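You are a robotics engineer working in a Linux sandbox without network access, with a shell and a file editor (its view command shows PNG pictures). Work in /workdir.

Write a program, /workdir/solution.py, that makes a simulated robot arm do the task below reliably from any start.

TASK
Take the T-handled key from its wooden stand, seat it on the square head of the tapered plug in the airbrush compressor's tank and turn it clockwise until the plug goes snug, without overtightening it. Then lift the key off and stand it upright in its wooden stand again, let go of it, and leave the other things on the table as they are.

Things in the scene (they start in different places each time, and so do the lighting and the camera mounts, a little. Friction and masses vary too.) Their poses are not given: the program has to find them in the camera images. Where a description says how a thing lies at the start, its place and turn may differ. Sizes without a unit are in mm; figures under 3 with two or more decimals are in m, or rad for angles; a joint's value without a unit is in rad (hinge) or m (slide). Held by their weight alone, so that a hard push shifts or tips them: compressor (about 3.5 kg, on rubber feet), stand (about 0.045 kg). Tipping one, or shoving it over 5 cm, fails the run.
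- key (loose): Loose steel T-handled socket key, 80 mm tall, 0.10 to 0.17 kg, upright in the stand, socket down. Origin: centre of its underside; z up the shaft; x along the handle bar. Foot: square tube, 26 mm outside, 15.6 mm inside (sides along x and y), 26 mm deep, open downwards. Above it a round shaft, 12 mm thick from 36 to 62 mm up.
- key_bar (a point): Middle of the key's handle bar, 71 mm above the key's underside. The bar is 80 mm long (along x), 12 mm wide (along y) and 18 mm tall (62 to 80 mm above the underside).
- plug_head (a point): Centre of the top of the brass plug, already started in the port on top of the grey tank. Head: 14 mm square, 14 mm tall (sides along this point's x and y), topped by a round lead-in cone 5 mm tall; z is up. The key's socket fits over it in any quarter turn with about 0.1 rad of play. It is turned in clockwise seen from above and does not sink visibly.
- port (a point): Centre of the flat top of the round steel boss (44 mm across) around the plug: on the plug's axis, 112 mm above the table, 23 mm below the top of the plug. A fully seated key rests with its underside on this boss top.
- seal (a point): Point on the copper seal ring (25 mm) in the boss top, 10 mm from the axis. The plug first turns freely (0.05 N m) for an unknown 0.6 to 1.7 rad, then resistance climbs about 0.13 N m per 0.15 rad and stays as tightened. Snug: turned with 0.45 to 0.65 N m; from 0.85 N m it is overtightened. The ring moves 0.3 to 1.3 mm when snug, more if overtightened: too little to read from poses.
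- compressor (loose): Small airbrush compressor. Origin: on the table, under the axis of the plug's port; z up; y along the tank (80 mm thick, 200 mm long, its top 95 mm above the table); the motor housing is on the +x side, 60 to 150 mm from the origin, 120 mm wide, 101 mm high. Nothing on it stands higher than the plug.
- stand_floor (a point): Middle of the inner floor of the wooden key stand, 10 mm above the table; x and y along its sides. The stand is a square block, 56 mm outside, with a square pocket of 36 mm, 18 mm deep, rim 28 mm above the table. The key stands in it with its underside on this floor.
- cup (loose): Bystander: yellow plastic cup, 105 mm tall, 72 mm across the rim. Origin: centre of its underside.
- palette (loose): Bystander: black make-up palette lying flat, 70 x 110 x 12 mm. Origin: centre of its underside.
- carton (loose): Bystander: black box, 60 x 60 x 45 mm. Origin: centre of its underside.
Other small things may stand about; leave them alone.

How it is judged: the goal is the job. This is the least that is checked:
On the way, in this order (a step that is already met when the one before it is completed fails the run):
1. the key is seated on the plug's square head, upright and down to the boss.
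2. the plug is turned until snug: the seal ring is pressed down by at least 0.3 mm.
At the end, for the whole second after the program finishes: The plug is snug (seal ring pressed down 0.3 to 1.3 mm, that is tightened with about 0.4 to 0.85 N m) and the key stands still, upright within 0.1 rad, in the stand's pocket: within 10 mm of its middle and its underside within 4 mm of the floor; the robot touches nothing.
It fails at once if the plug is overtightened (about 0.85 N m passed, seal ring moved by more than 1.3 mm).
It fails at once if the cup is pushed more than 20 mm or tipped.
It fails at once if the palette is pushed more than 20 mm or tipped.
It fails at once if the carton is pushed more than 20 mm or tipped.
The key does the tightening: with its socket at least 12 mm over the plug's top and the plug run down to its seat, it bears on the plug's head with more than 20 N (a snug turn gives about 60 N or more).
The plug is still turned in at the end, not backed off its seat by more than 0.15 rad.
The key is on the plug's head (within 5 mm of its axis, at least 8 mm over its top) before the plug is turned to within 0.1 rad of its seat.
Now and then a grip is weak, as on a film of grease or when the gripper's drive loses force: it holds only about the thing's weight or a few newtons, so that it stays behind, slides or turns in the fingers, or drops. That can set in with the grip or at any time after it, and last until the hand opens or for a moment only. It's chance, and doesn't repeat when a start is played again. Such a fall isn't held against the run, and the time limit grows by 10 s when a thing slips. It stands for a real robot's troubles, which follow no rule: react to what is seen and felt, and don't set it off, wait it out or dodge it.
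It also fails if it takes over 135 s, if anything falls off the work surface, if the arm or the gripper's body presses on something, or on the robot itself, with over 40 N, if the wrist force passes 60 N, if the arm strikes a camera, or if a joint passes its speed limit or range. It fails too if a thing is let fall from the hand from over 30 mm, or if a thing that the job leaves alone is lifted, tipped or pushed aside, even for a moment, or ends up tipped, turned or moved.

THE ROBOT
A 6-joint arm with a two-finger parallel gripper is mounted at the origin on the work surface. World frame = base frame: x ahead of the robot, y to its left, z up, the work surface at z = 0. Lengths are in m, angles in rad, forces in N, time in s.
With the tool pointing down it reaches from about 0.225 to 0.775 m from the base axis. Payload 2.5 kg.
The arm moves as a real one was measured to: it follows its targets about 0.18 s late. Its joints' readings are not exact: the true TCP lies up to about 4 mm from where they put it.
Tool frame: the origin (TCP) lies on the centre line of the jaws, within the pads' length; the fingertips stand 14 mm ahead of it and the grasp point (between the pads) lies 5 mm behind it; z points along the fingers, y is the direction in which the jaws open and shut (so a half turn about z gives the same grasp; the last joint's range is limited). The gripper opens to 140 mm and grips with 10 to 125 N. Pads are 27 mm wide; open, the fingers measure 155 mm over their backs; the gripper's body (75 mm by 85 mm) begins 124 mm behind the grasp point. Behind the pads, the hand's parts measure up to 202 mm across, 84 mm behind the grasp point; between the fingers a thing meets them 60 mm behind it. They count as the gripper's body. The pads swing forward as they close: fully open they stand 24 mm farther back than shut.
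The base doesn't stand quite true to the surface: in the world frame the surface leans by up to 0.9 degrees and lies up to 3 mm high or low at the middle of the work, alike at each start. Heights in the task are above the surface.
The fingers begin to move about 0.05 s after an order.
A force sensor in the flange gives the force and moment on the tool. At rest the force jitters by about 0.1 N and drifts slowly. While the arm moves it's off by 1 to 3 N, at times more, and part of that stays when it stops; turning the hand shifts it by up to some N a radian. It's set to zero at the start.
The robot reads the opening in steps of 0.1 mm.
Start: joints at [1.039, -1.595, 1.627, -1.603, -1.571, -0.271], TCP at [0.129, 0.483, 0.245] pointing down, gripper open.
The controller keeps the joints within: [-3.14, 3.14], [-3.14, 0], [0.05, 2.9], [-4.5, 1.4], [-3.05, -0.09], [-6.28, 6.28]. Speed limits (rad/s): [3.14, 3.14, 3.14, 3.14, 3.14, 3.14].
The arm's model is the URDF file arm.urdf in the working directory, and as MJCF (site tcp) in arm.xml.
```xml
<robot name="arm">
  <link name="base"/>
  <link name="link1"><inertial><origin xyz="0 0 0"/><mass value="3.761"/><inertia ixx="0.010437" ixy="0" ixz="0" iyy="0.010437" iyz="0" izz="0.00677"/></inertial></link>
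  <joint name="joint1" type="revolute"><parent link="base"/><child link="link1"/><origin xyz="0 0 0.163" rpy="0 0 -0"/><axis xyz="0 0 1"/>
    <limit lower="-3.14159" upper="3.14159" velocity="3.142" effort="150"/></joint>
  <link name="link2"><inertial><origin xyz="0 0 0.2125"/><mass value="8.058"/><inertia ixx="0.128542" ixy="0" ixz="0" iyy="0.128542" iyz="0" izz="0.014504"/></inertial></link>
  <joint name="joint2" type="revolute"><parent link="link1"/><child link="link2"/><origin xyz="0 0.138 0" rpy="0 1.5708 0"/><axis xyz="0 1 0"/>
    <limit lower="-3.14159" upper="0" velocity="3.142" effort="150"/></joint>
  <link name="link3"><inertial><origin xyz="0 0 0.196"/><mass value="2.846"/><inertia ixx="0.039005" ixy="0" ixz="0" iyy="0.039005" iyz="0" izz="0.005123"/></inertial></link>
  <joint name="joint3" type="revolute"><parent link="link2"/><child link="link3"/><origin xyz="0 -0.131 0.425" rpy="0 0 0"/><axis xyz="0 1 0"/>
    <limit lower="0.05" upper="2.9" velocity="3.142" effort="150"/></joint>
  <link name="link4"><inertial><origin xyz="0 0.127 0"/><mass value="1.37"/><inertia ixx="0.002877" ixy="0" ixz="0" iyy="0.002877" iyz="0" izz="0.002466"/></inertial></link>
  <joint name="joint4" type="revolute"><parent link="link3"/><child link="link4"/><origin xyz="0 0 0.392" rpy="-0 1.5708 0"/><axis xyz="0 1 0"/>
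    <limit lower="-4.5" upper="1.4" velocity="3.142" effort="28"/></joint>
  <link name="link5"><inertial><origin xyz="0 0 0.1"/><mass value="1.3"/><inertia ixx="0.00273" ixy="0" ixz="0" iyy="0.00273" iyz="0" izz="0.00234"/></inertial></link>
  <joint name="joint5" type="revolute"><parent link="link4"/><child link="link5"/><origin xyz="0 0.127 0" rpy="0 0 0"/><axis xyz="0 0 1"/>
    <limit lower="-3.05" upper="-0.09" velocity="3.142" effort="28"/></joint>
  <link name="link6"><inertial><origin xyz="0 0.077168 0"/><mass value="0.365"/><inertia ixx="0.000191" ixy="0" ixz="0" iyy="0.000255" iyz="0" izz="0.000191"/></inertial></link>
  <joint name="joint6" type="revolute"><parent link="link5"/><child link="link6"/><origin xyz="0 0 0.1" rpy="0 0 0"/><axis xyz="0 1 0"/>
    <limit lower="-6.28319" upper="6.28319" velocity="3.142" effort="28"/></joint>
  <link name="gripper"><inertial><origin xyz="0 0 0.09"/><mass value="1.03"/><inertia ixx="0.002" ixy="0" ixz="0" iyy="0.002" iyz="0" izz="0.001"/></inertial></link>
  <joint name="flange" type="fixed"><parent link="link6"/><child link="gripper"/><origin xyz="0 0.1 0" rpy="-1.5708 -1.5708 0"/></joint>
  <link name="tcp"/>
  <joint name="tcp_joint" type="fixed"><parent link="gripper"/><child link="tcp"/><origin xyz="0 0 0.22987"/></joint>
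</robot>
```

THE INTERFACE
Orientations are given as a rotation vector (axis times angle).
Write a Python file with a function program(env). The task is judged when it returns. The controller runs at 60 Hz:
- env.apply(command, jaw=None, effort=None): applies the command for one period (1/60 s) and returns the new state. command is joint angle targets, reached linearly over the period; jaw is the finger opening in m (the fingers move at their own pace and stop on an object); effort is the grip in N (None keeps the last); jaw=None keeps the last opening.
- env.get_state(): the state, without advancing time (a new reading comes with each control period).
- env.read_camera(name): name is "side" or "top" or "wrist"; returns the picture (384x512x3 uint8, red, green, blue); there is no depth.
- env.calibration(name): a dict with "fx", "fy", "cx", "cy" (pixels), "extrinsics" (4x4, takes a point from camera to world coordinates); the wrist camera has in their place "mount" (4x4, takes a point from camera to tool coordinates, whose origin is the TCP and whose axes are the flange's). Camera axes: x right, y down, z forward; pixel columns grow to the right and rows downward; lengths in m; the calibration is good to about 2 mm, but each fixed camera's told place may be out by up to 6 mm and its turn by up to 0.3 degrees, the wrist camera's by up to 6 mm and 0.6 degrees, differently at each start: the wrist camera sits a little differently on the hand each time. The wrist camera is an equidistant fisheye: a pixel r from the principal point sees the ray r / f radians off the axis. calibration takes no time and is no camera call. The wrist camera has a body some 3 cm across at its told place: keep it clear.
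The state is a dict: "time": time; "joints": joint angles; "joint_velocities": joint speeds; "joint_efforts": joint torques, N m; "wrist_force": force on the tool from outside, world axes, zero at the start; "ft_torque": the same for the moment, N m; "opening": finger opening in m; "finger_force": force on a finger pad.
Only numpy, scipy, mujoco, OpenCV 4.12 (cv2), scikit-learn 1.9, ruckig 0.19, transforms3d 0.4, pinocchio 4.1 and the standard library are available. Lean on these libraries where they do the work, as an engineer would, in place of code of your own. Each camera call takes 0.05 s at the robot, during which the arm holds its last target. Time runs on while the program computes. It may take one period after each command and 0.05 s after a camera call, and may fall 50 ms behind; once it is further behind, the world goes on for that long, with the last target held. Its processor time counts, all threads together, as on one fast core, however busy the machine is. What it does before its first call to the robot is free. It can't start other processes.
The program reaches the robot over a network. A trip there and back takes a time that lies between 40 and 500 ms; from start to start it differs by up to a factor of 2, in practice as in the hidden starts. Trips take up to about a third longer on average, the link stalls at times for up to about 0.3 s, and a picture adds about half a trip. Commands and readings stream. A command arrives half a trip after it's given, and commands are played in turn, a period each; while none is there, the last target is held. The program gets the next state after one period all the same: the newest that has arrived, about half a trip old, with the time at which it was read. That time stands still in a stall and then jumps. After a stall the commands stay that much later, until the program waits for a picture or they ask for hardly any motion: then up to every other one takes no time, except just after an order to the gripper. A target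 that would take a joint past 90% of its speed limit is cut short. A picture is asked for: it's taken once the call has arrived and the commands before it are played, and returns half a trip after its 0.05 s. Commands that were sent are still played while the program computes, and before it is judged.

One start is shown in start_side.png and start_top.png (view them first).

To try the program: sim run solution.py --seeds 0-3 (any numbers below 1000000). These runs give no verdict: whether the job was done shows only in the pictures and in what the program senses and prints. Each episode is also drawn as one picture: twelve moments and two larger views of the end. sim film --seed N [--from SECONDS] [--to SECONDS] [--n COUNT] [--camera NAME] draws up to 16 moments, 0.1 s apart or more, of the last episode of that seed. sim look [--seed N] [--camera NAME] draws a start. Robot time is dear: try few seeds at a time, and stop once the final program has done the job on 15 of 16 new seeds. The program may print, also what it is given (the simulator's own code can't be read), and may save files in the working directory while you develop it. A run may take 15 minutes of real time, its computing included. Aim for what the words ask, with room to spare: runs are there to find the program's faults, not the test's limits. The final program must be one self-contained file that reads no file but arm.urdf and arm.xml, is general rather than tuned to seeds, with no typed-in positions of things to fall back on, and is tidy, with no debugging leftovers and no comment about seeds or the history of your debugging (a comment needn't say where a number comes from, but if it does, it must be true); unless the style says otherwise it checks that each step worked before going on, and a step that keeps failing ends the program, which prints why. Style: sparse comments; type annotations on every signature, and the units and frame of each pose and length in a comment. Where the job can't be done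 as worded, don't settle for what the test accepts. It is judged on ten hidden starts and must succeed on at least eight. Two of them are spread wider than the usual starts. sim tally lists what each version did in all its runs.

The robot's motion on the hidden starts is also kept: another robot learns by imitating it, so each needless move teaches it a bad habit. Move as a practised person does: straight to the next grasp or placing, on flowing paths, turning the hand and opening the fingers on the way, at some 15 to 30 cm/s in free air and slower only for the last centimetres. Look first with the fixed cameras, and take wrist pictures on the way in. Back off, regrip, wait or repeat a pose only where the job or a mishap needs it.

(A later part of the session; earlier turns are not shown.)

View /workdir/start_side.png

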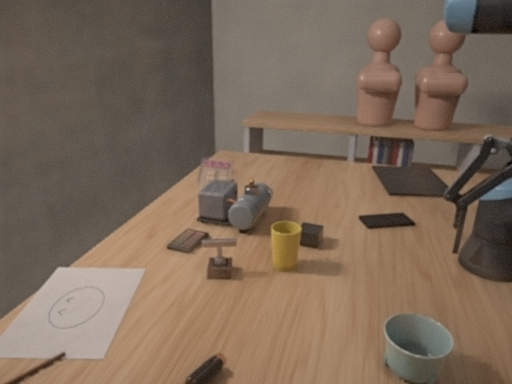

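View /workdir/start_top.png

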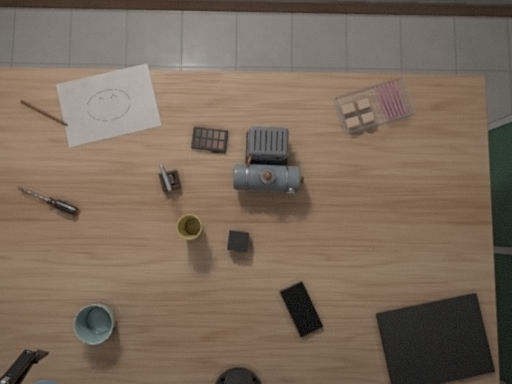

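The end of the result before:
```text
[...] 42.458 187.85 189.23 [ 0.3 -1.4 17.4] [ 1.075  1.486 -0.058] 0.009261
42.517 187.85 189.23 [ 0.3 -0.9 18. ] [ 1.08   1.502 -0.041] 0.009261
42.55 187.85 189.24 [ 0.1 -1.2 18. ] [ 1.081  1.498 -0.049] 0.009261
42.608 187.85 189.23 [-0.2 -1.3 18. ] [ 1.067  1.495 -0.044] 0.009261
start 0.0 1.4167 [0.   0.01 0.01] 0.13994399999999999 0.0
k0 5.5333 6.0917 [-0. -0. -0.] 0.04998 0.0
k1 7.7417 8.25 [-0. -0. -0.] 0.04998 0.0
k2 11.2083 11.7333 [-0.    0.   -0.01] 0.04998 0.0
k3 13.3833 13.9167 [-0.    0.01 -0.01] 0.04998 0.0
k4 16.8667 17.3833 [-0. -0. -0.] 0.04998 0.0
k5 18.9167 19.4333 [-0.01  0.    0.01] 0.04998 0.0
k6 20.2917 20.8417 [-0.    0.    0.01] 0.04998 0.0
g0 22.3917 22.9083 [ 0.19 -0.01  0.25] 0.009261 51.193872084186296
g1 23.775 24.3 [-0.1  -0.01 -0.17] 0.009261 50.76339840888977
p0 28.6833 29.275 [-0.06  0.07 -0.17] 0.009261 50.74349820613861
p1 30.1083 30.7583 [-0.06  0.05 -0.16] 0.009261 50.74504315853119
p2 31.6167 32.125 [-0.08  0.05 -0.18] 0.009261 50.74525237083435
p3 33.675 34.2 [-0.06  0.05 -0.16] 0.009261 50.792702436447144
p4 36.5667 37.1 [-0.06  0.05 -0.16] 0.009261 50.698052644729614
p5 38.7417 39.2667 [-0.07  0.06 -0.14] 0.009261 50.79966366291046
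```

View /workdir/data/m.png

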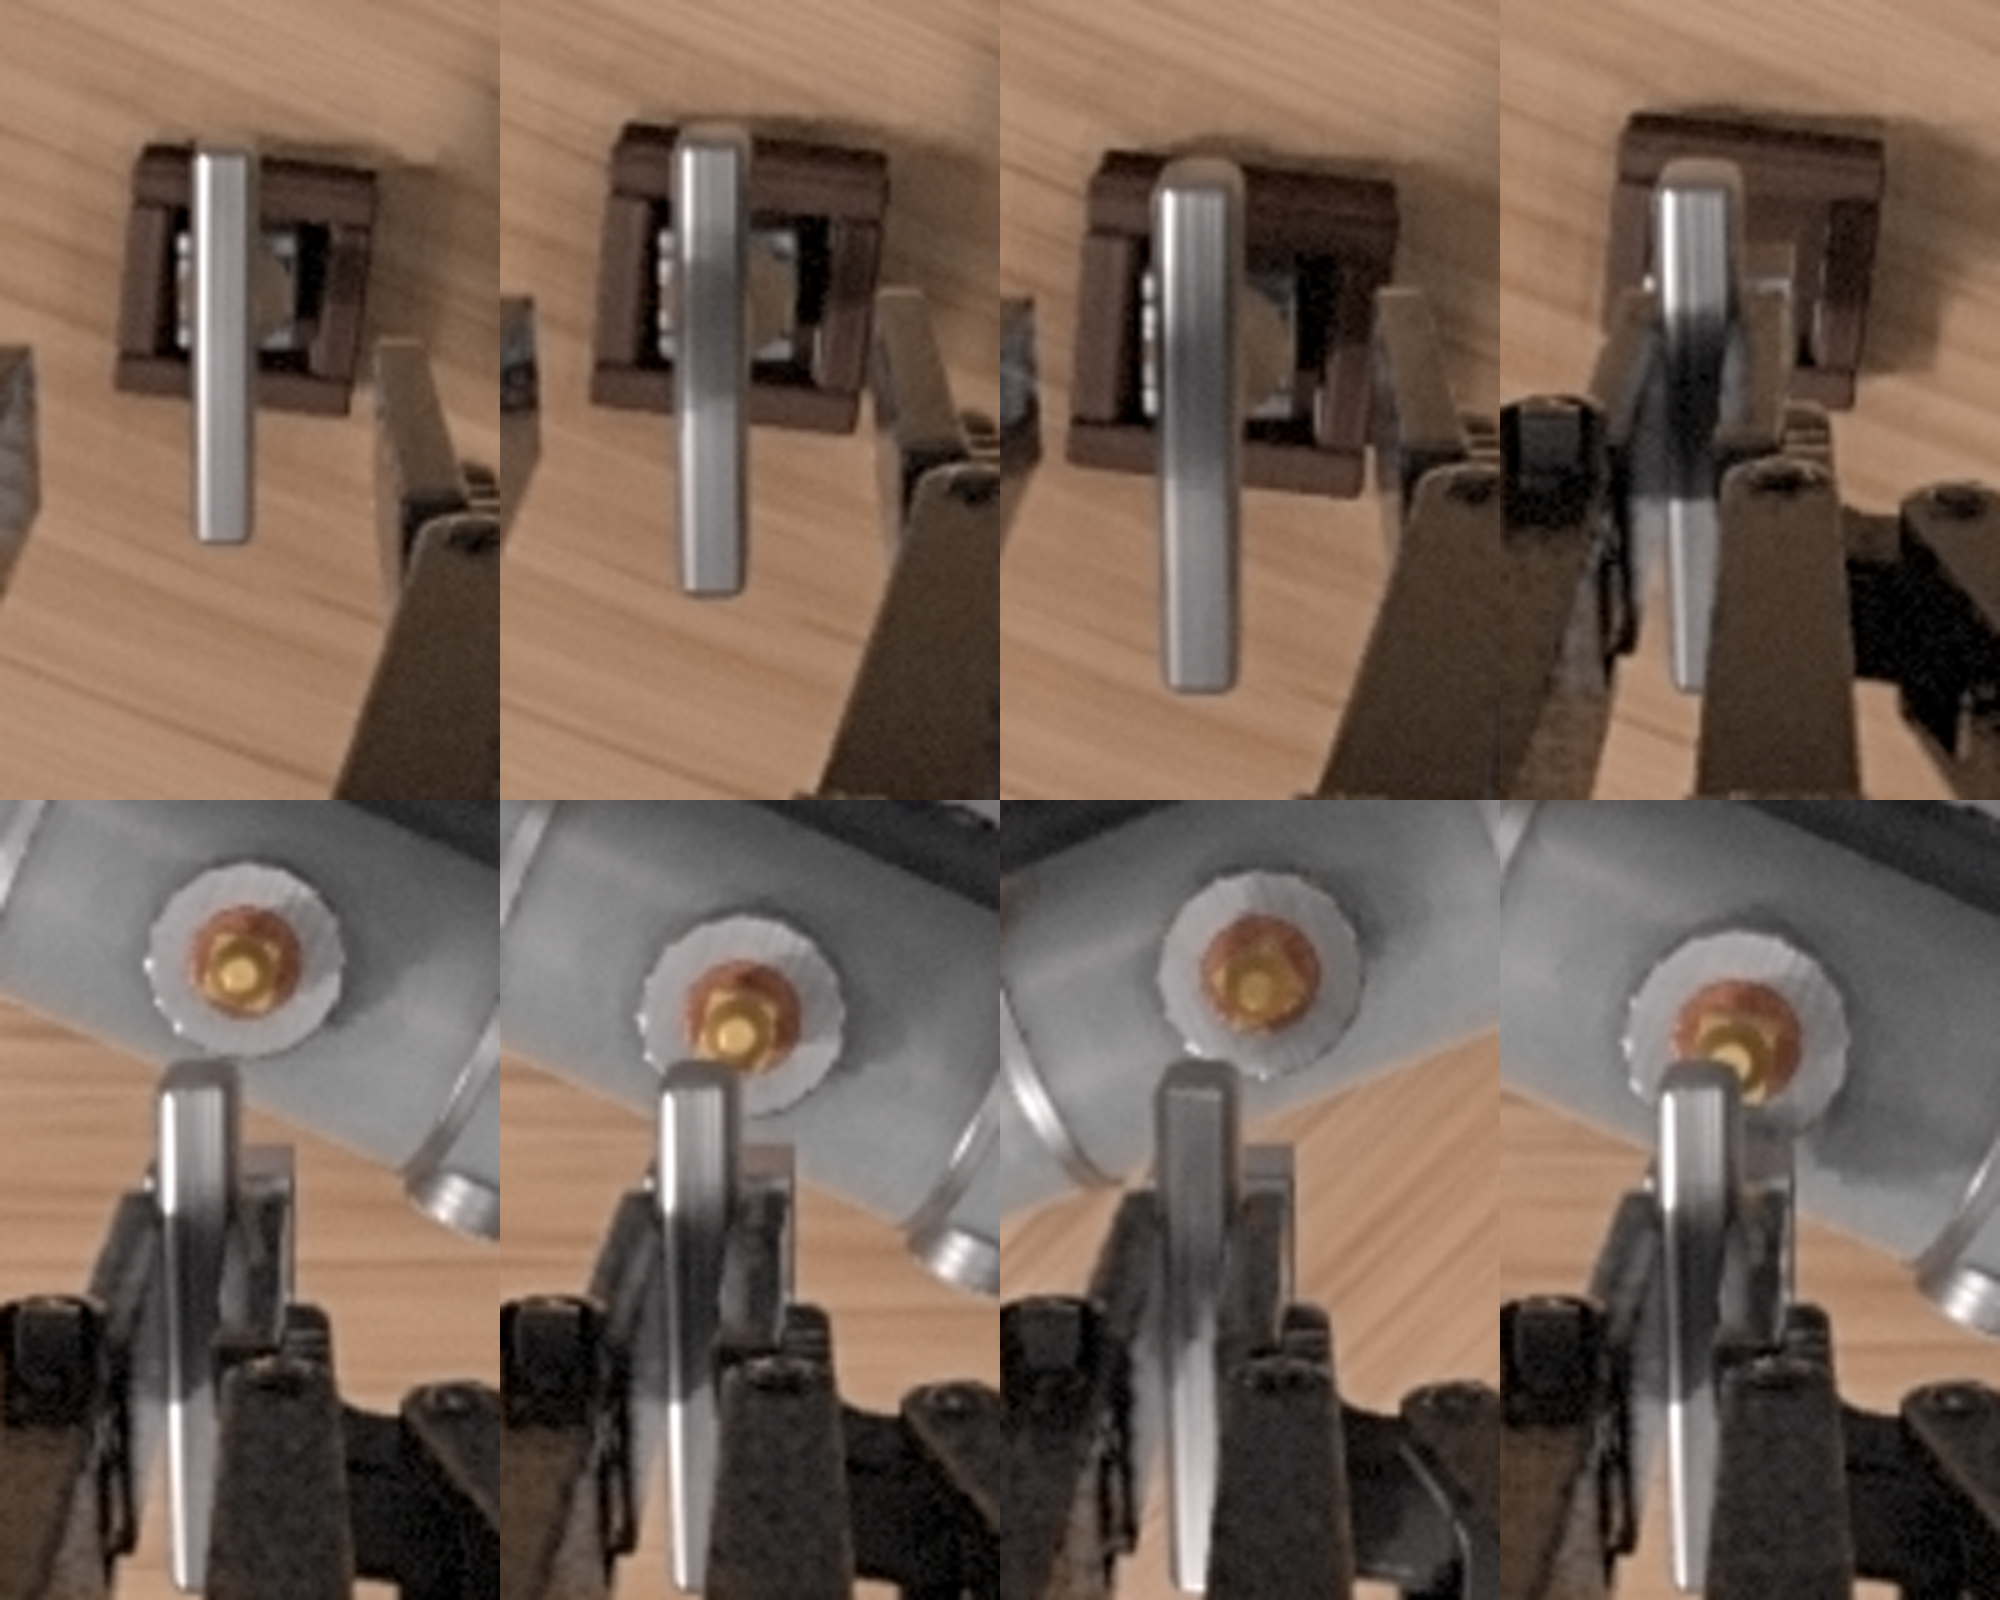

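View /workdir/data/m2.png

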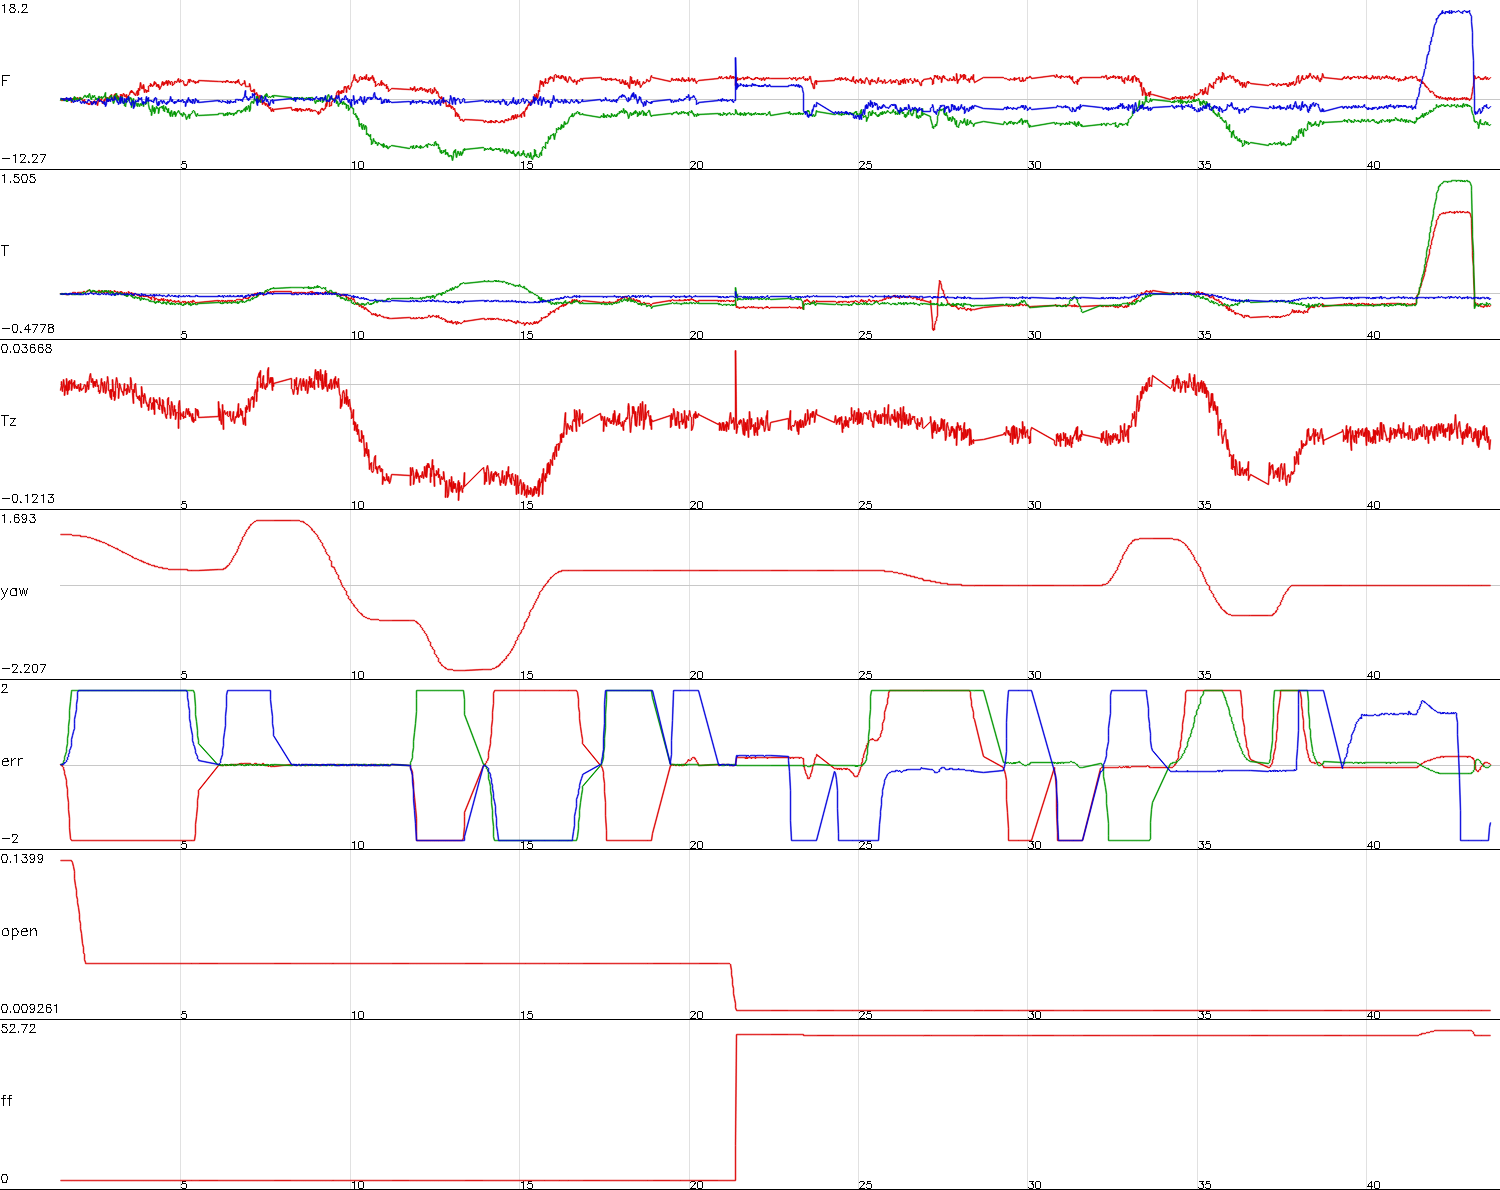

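```bash
cd /workdir; mkdir -p data/wr; seq 0 159 | xargs -P1 -I{} sh -c 'p=$(sim look --seed {} --camera wrist | awk "{print \$2}"); mv $p data/wr/{}.png'; python -c "
import cv2,numpy as np
ims=[cv2.imread(f'data/wr/{i}.png')[190:] for i in range(12)]
cv2.imwrite('data/m.png',cv2.resize(np.vstack([np.hstack(ims[i:i+2]) for i in range(0,12,2)]),None,fx=1.6,fy=1.6,interpolation=cv2.INTER_CUBIC))
cv2.imwrite('data/m2.png',cv2.resize(np.clip(ims[0]*1.5,0,255).astype('u1'),None,fx=4,fy=4,interpolation=cv2.INTER_CUBIC))
"
```

View /workdir/data/m.png

View /workdir/data/m2.png

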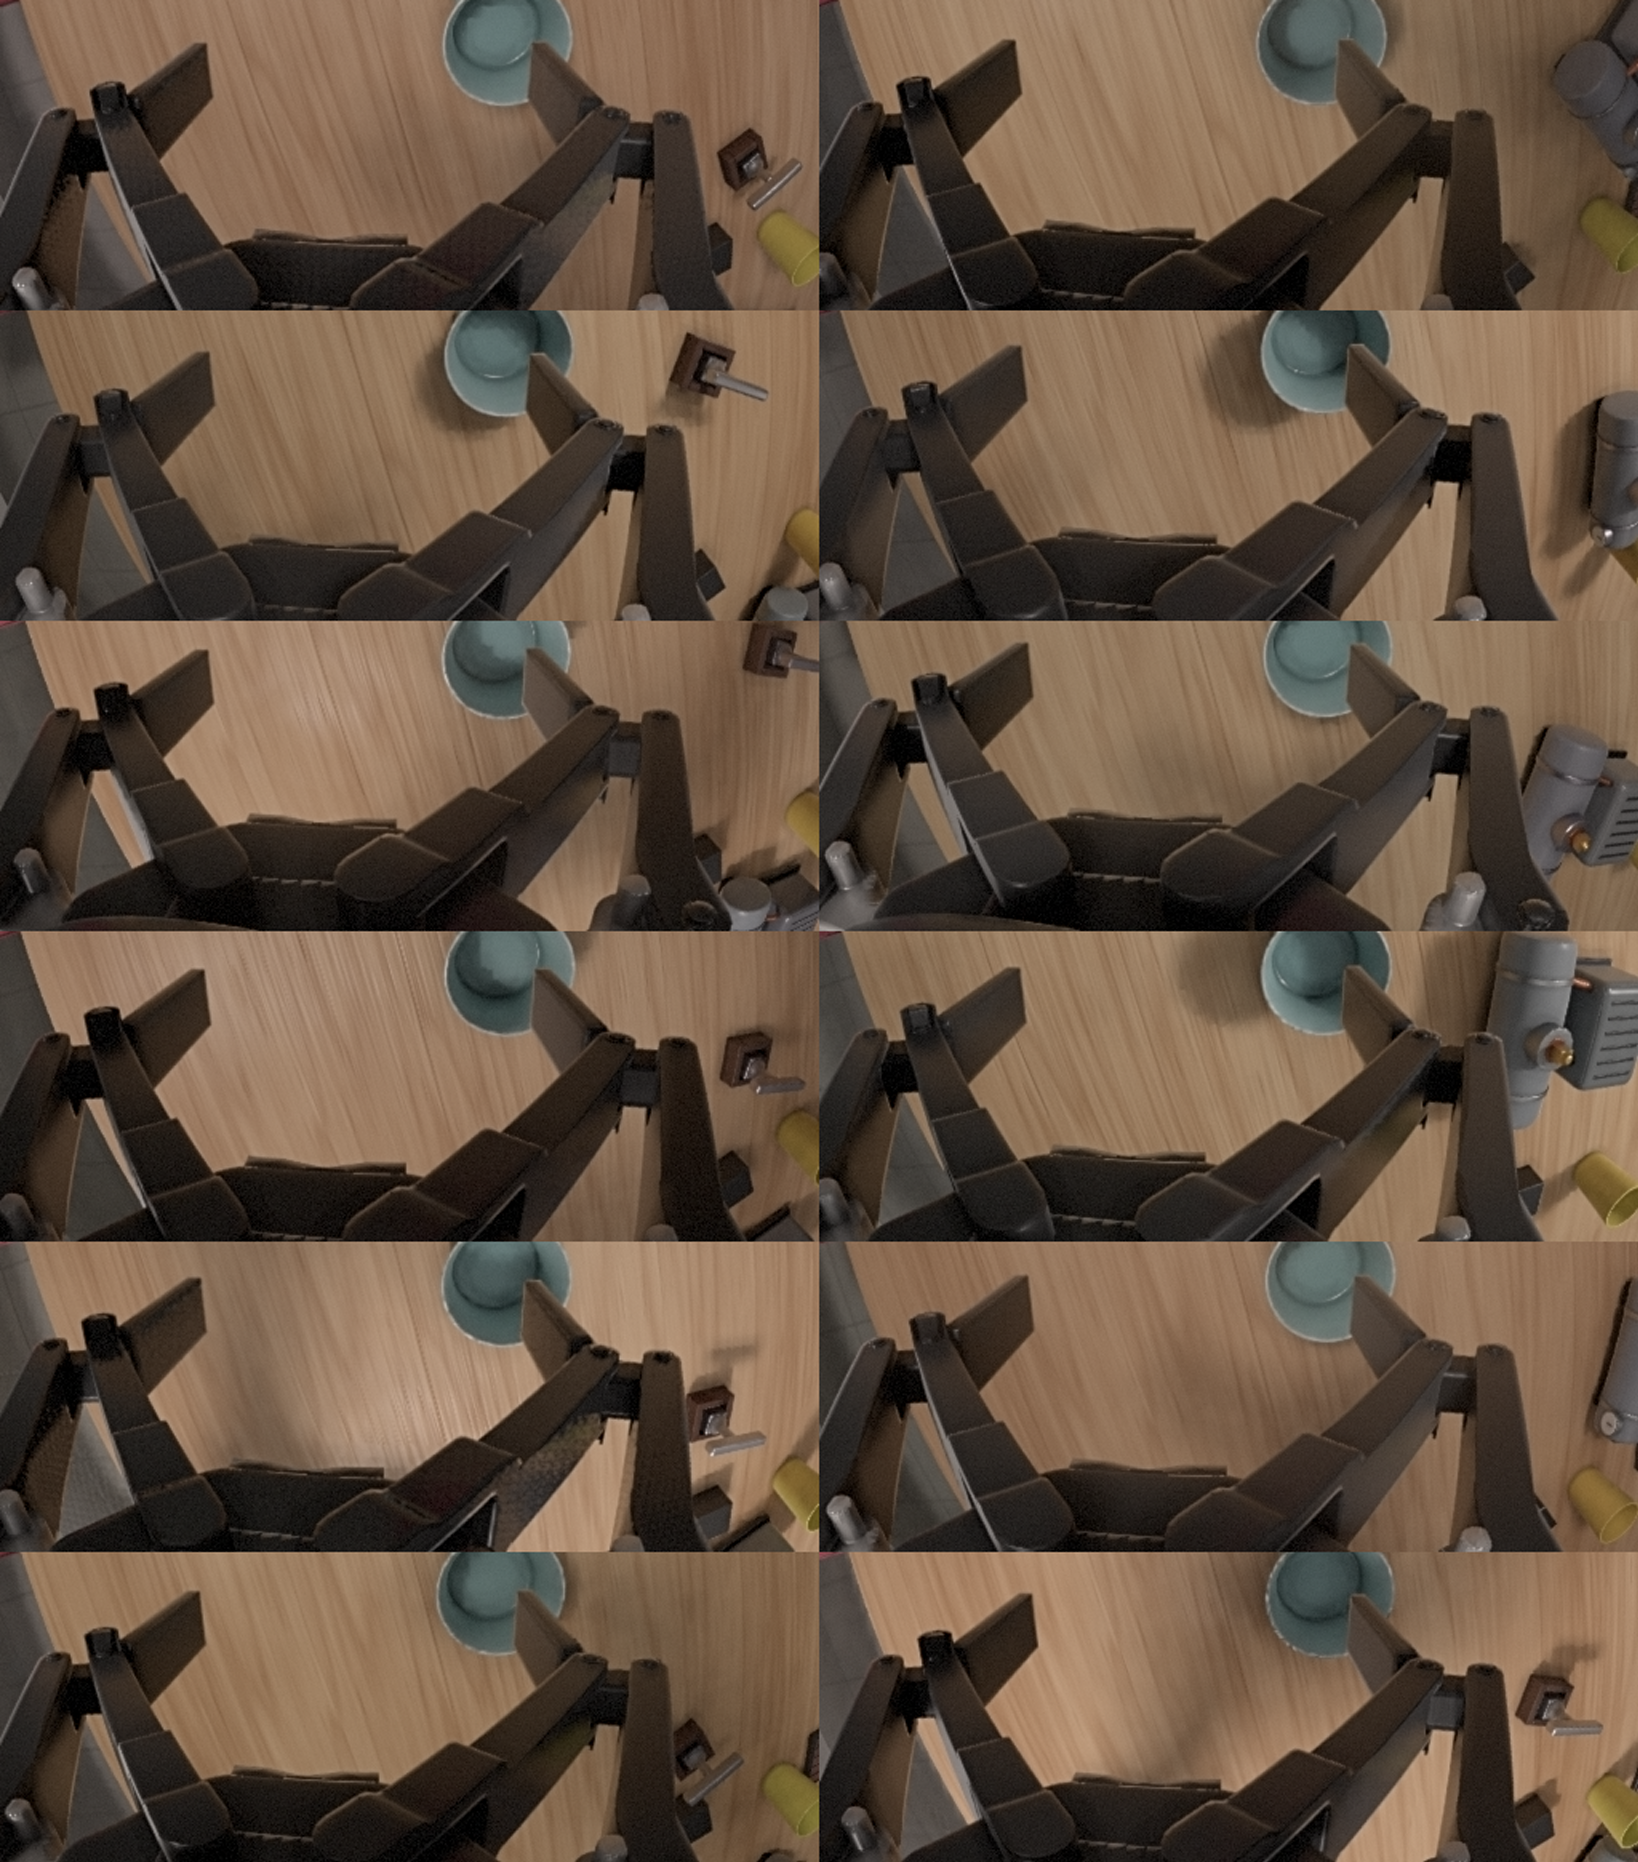

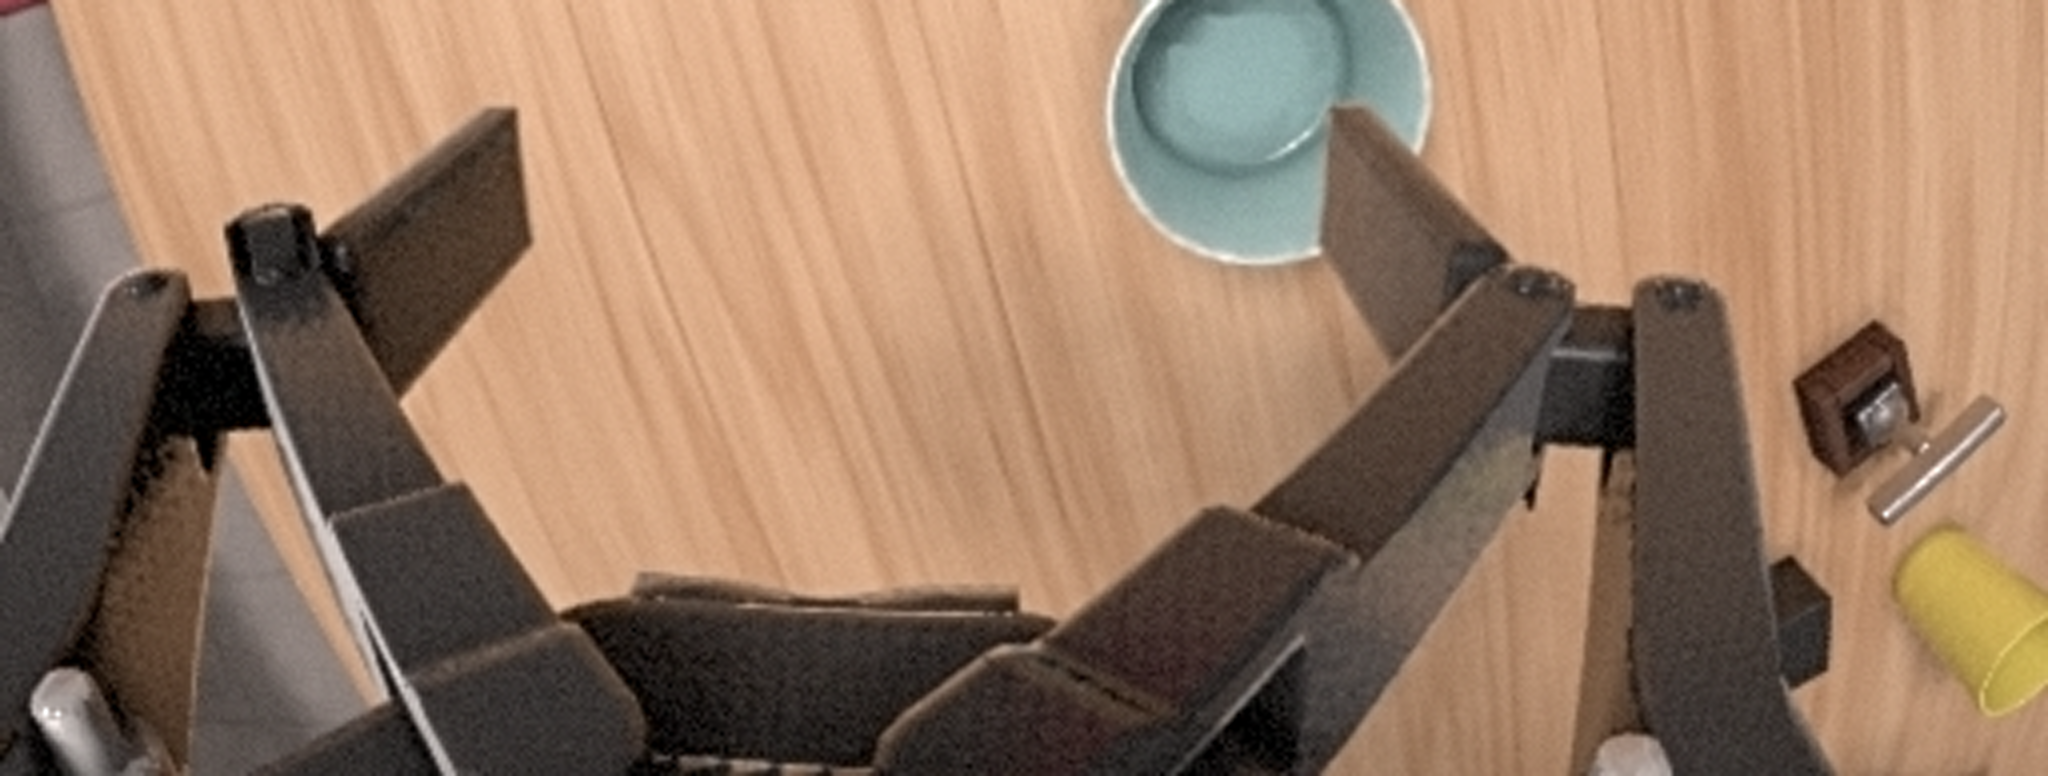

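```bash
cd /workdir; cat > dev/hand.py <<'E'
import sys;sys.path.insert(0,'/workdir/dev')
from det import *
from scipy.optimize import least_squares
from scipy.sparse import lil_matrix
d=pickle.load(open(sorted(glob.glob('data/cap*'))[0],'rb')); cal=d['wrist_cal']; M0=cal['mount']
def mount(p):
    T=M0.copy();T[:3,3]+=p[:3];T[:3,:3]=Rot.from_rotvec(p[3:]).as_matrix()@M0[:3,:3];return T
def ray(uv,T):
    x=(uv[0]-cal['cx'])/cal['fx'];y=(uv[1]-cal['cy'])/cal['fy'];r=np.hypot(x,y)
    return T[:3,:3]@np.array([x/r*np.sin(r),y/r*np.sin(r),np.cos(r)])
S=[(195,298,232,298,.009,.009),(345,222,483,110,.0135,.0135),(492,107,512,108,.0135,.0135),(517,115,531,238,.012,-.012),(527,249,405,392,-.0135,-.0135),
(404,405,443,478,.0175,.0175),(468,490,555,612,.0195,.0195),(645,573,740,578,.0,.0),(905,586,1012,590,.0,.0),(1058,620,1205,510,.0195,.0195),(1255,508,1480,280,.0175,.0175),
(1390,358,1324,256,-.0135,-.0135),(1321,245,1333,112,-.012,.012),(1338,105,1359,104,.0135,.0135),(1368,110,1500,248,.0135,.0135),(1580,307,1628,309,.009,.009),(1727,305,1766,550,.0135,.0135),
(1593,447,1548,445,-.009,-.009),(1515,512,1365,722,-.0175,-.0175),(266,428,234,430,-.009,-.009)]
U=np.linspace(0,1,8)
def pts(seg):
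    return (seg[:,None,0]+(seg[:,None,1]-seg[:,None,0])*U[None,:,None]).reshape(-1,3), np.repeat(seg[:,1]-seg[:,0],len(U),0)
def proj(P,p): return View(None,cal,mount(p),True).project(P)
def measure(g,seg,p,R):
    P,Dv=pts(seg);uv=proj(P,p);t=proj(P+Dv*1e-3,p)-uv;t/=np.linalg.norm(t,axis=1)[:,None];n=np.c_[t[:,1],-t[:,0]]
    o=np.arange(-R-.5,R+.51,0.25);q=(uv[:,None]+n[:,None]*o[None,:,None]).astype('f4')
    pr=cv2.remap(g,q[...,0],q[...,1],cv2.INTER_CUBIC);gr=pr[:,4:]-pr[:,:-4];o=o[2:-2]
    i=np.clip(gr.argmax(1),2,len(o)-3);k=np.arange(len(i));a,b,c=gr[k,i-2],gr[k,i],gr[k,i+2]
    off=o[i]+0.5*np.clip(0.5*(a-c)/np.minimum(a-2*b+c,-1e-6),-1,1)
    return uv+n*off[:,None],n,np.clip(b/15,0,1)*(uv[:,1]<380)
SIG=np.array([.004]*3+[.007]*3)
def fit(im,seg,p):
    g=cv2.GaussianBlur(im.astype('f4').mean(2),(0,0),0.6)
    for R in (20,14,9,5,3,2,2):
        m,n,w=measure(g,seg,p,R);P,_=pts(seg)
        p=least_squares(lambda p:np.r_[w*((proj(P,p)-m)*n).sum(1)/(0.15*R),p/SIG*.5],p,loss='cauchy',x_scale=SIG,max_nfev=8).x
    return p,(m,n,w)
if __name__=='__main__':
    p0=np.array([-.002,.002,0,0,0,0])
    T=mount(p0);seg=[]
    for s in S:
        e=[]
        for x,y,px in((s[0],s[1],s[4]),(s[2],s[3],s[5])):
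            r=ray(((x+.5)/4-.5,190+(y+.5)/4-.5),T);e.append(T[:3,3]+r*(px-T[0,3])/r[0] if px else T[:3,3]+r*(-.125-T[2,3])/r[2])
        seg.append(e)
    seg=np.array(seg);print((seg*1e3).round(1).reshape(-1,6))
    ims=[cv2.imread(f'data/wr/{i}.png') for i in range(160)];ps=np.zeros((160,6))
    for it in range(4):
        ms=[]
        for i,im in enumerate(ims):
            ps[i],m=fit(im,seg,ps[i]);ms.append(m)
        seg0=seg.copy();ns=seg.size;dv=seg0[:,1]-seg0[:,0];dv/=np.linalg.norm(dv,axis=1)[:,None]
        x=np.r_[seg.ravel(),ps.ravel()]
        def res1(sg,p,m): return m[2]*((proj(pts(sg)[0],p)-m[0])*m[1]).sum(1)/0.25
        for gn in range(4):
            H=np.zeros((len(x),len(x)));b=np.zeros(len(x));rs=[]
            sg=x[:ns].reshape(seg.shape)
            for i,m in enumerate(ms):
                p=x[ns+6*i:ns+6*i+6];r=res1(sg,p,m);rs.append(r);J=np.zeros((len(r),ns+6))
                for k in range(6):
                    e=np.zeros(6);e[k]=1e-6;J[:,ns+k]=(res1(sg,p+e,m)-r)/1e-6
                    dd=(res1(sg+e.reshape(2,3),p,m)-r)/1e-6;J[np.arange(len(r)),np.arange(len(r))//len(U)*6+k]=dd
                w=1/(1+r*r);ix=np.r_[np.arange(ns),ns+6*i+np.arange(6)]
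                H[np.ix_(ix,ix)]+=J.T@(J*w[:,None]);b[ix]+=J.T@(w*r)
            W=np.tile(1/SIG**2,160);H[ns:,ns:]+=np.diag(W);b[ns:]+=W*x[ns:]
            for k in range(len(seg)):
                for e in range(2):
                    ix=slice(k*6+e*3,k*6+e*3+3);A=np.outer(dv[k],dv[k])/1e-3**2+np.eye(3)/0.01**2;H[ix,ix]+=A;b[ix]+=A@(x[ix]-seg0[k,e])
            # pad tip edges 140 mm apart
            a=np.zeros(len(x));a[[12*6+1,12*6+4]]=.5;a[[3*6+1,3*6+4]]=-.5;H+=np.outer(a,a)/2e-5**2;b+=a*(a@x-0.14)/2e-5**2
            x=x-np.linalg.solve(H,b)
        seg=x[:ns].reshape(seg.shape);ps=x[ns:].reshape(-1,6).copy();rs=np.array(rs)
        print(it,np.median(abs(rs))*.25,np.sort(np.median(abs(rs),1))[-4:]*.25,ps.mean(0).round(4),ps.std(0).round(4),abs(ps).max(0).round(4))
    print(np.c_[(seg*1e3).round(1).reshape(-1,6),(np.median(abs(rs).reshape(160,-1,len(U)),(0,2))*.25).round(2)]);print(ps[:4].round(4))
    pickle.dump((seg,ps),open('data/hand.pkl','wb'))
E
OMP_NUM_THREADS=1 python -c "
import numpy as np;np.set_printoptions(suppress=True,linewidth=150)
import runpy;runpy.run_path('dev/hand.py',run_name='__main__')"
cat > dev/tex.py <<'E'
import sys;sys.path.insert(0,'/workdir/dev')
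from hand import *
from infra import fk
np.set_printoptions(suppress=True,linewidth=150)
def texcal(d,tags,p0):
    pics=[p for p in d['pics'] if p['tag'] in tags];Ts=[fk(p['st']['joints']) for p in pics]
    c=Ts[0][:2,3];a=np.arange(-.3,.3,.002);X,Y=np.meshgrid(a+c[0],a+c[1])
    def hp(im,s):
        g=np.log(im.astype('f4').mean(2)+5);f=im.astype('f4')+1;r=f[...,2]/f[...,0];gr=f[...,1]/f[...,0]
        m=(abs(r-np.median(r))<.07)&(abs(gr-np.median(gr))<.05)&(f[...,0]>110);m[:3]=m[-3:]=False;m[:,:3]=m[:,-3:]=False
        m=cv2.erode(m.astype('u1'),np.ones((13,13))).astype('f4')
        return g,m
    G=[hp(p['im'],1) for p in pics]
    def ortho(x,i,s):
        Z=x[6]+x[7]*(X-c[0])+x[8]*(Y-c[1]);v=View(None,cal,Ts[i]@mount(x[:6]),True);P=np.dstack([X,Y,Z])
        uv=v.project(P);from scipy.ndimage import map_coordinates as mc
        g=mc(cv2.GaussianBlur(G[i][0],(0,0),.7),[uv[...,1],uv[...,0]],order=1,mode='nearest')
        return cv2.GaussianBlur(g,(0,0),s)-cv2.GaussianBlur(g,(0,0),s*2),v.sample(P,G[i][1])
    x=np.r_[p0,0,0,0]
    for s in (3,2,1,.7):
        ms=[cv2.erode(ortho(x,i,s)[1],np.ones((int(4*s)+1,)*2))>.99 for i in range(len(pics))]
        def res(x):
            o=[ortho(x,i,s)[0] for i in range(len(pics))]
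            return np.concatenate([(o[i]-o[j])[ms[i]&ms[j]][::2] for i in range(len(o)) for j in range(i)])/0.004
        r=least_squares(lambda y:res(y*1e-3),x*1e3,loss='soft_l1',diff_step=None,jac='3-point',max_nfev=12);x=r.x*1e-3
    return x,np.sqrt(np.mean(r.fun**2))
if __name__=='__main__':
    d=pickle.load(open(sorted(glob.glob('data/col*'))[-1],'rb'));seg,ps=pickle.load(open('data/hand.pkl','rb'))
    p,_=fit(d['pics'][0]['im'],seg,np.zeros(6));print('hand',(p*1e3).round(2))
    for tags in (['k0','k1','k2','k3','k4','k5'],['p0','p1','p2','p3','p4','p5']):
        x,e=texcal(d,tags,p);print((x*1e3).round(2),e)
E
python dev/tex.py
```

```text
[[   9.   -77.3  -98.5    9.   -72.3  -97.4]
 [  13.5  -63.2  -82.7   13.5  -63.9  -35.3]
 [  13.5  -63.1  -33.6   13.5  -59.4  -33.9]
 [  12.   -59.2  -32.8  -12.   -62.2  -26.1]
 [ -13.5  -62.7  -27.5  -13.5  -62.4  -77.1]
 [  17.5  -31.2 -129.1   17.5  -23.3 -138.8]
 [  19.5  -19.3 -142.7   19.5   -8.8 -154.5]
 [  -0.9  -13.5 -125.    -0.6   -4.8 -125. ]
 [  -0.7    9.6 -125.    -1.    18.8 -125. ]
 [  19.5   21.4 -152.8   19.5   31.6 -141.7]
 [  17.5   35.6 -139.    17.5   65.3 -103.3]
 [ -13.5   71.2  -62.7  -13.5   70.1  -27.1]
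 [ -12.    69.8  -26.    12.    69.   -29.2]
 [  13.5   69.4  -30.4   13.5   72.9  -30.1]
 [  13.5   73.5  -33.3   13.5   74.5  -86.9]
 [   9.    82.2  -94.4    9.    87.8  -95.9]
 [  13.5   94.5 -105.7   13.5   74.8 -146.3]
 [  -9.    86.8  -96.2   -9.    81.4  -94.7]
 [ -17.5   78.3  -95.9  -17.5   51.7 -127.7]
 [  -9.   -72.4  -97.    -9.   -76.4  -98.6]]
0 0.13990201856212814 [0.23152067 0.25341101 0.26410175 0.28605137] [-0.      0.     -0.0003 -0.     -0.     -0.    ] [0.0029 0.0031 0.0026 0.0094 0.014  0.0133] [0.0143 0.0114 0.0076 0.0484 0.1049 0.0714]
1 0.14657212125128838 [0.20491397 0.20987863 0.21118388 0.23710463] [-0.0001 -0.     -0.0001  0.     -0.0001 -0.    ] [0.0026 0.0026 0.0028 0.0091 0.0107 0.0108] [0.0132 0.0106 0.008  0.0648 0.0853 0.0759]
2 0.13522775070612297 [0.19762995 0.20158571 0.22672494 0.22864652] [ 0.     -0.0001 -0.      0.     -0.      0.    ] [0.0029 0.0025 0.0026 0.0084 0.0138 0.0082] [0.0148 0.0109 0.0073 0.0543 0.0963 0.0555]
3 0.1533028136099353 [0.21159197 0.21342835 0.21400555 0.23642112] [ 0.      0.0001 -0.0001 -0.     -0.     -0.    ] [0.0027 0.0022 0.0027 0.0066 0.0093 0.0071] [0.0166 0.011  0.0074 0.0505 0.0994 0.0613]
[[  12.3   -93.6   -95.9     8.4   -86.    -83.1     0.09]
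 [  15.4   -73.8   -83.3    13.2   -77.    -35.6     0.18]
 [  13.    -63.    -11.6    11.7   -58.5    -8.7     0.06]
 [  19.    -70.9   -11.9    -6.9   -70.2   -14.      0.12]
 [ -12.6   -71.1   -27.1    -9.9   -68.2   -76.8     0.09]
 [  15.2   -30.9  -129.     16.9   -22.7  -139.6     0.12]
 [  20.9   -19.   -144.1    23.7   -11.3  -154.      0.16]
 [   7.9   -19.9  -128.6    11.3    -5.9  -132.2     0.73]
 [  13.8    12.   -136.      4.6    16.5  -123.4     0.39]
 [  22.6    18.3  -149.     22.1    27.7  -137.4     0.14]
 [  17.4    30.1  -133.8    15.9    59.5   -98.7     0.18]
 [  -9.7    67.5   -63.2   -10.4    68.    -27.1     0.14]
 [ -10.5    70.    -10.1    13.9    68.8   -14.7     0.2 ]
 [  13.5    69.7   -14.1    12.4    74.1   -10.9     0.11]
 [  14.6    73.7   -33.4    13.2    76.5   -86.6     0.39]
 [  10.7    84.1   -87.6    11.3    89.5   -90.8     0.09]
 [  13.7    92.8  -103.4    15.1    72.1  -144.      0.16]
 [  -2.8    86.    -99.4    -2.2    80.    -97.8     0.18]
 [  -7.4    75.9   -94.3    -5.9    49.2  -126.8     0.19]
 [  -9.1   -77.    -85.5    -3.2   -76.8   -95.3     0.16]]
[[ 0.0026 -0.0022  0.0014 -0.0057  0.0039  0.0062]
 [ 0.0016  0.0038  0.0008 -0.0015  0.0035  0.0051]
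 [ 0.0034 -0.0001 -0.001   0.0056  0.0054 -0.0008]
 [-0.0011 -0.0005  0.0024 -0.0024  0.0055  0.0024]]
hand [ 2.57 -2.23  1.46 -5.97  3.87  6.35]
[  2.67  -2.34   1.27  -9.4    4.41   4.27  -4.48  -9.38 -14.47] 0.5710613
[ 1.23 -1.98  1.5  -8.69  5.03  6.96 -0.23 -2.7  -7.99] 0.5562274
```

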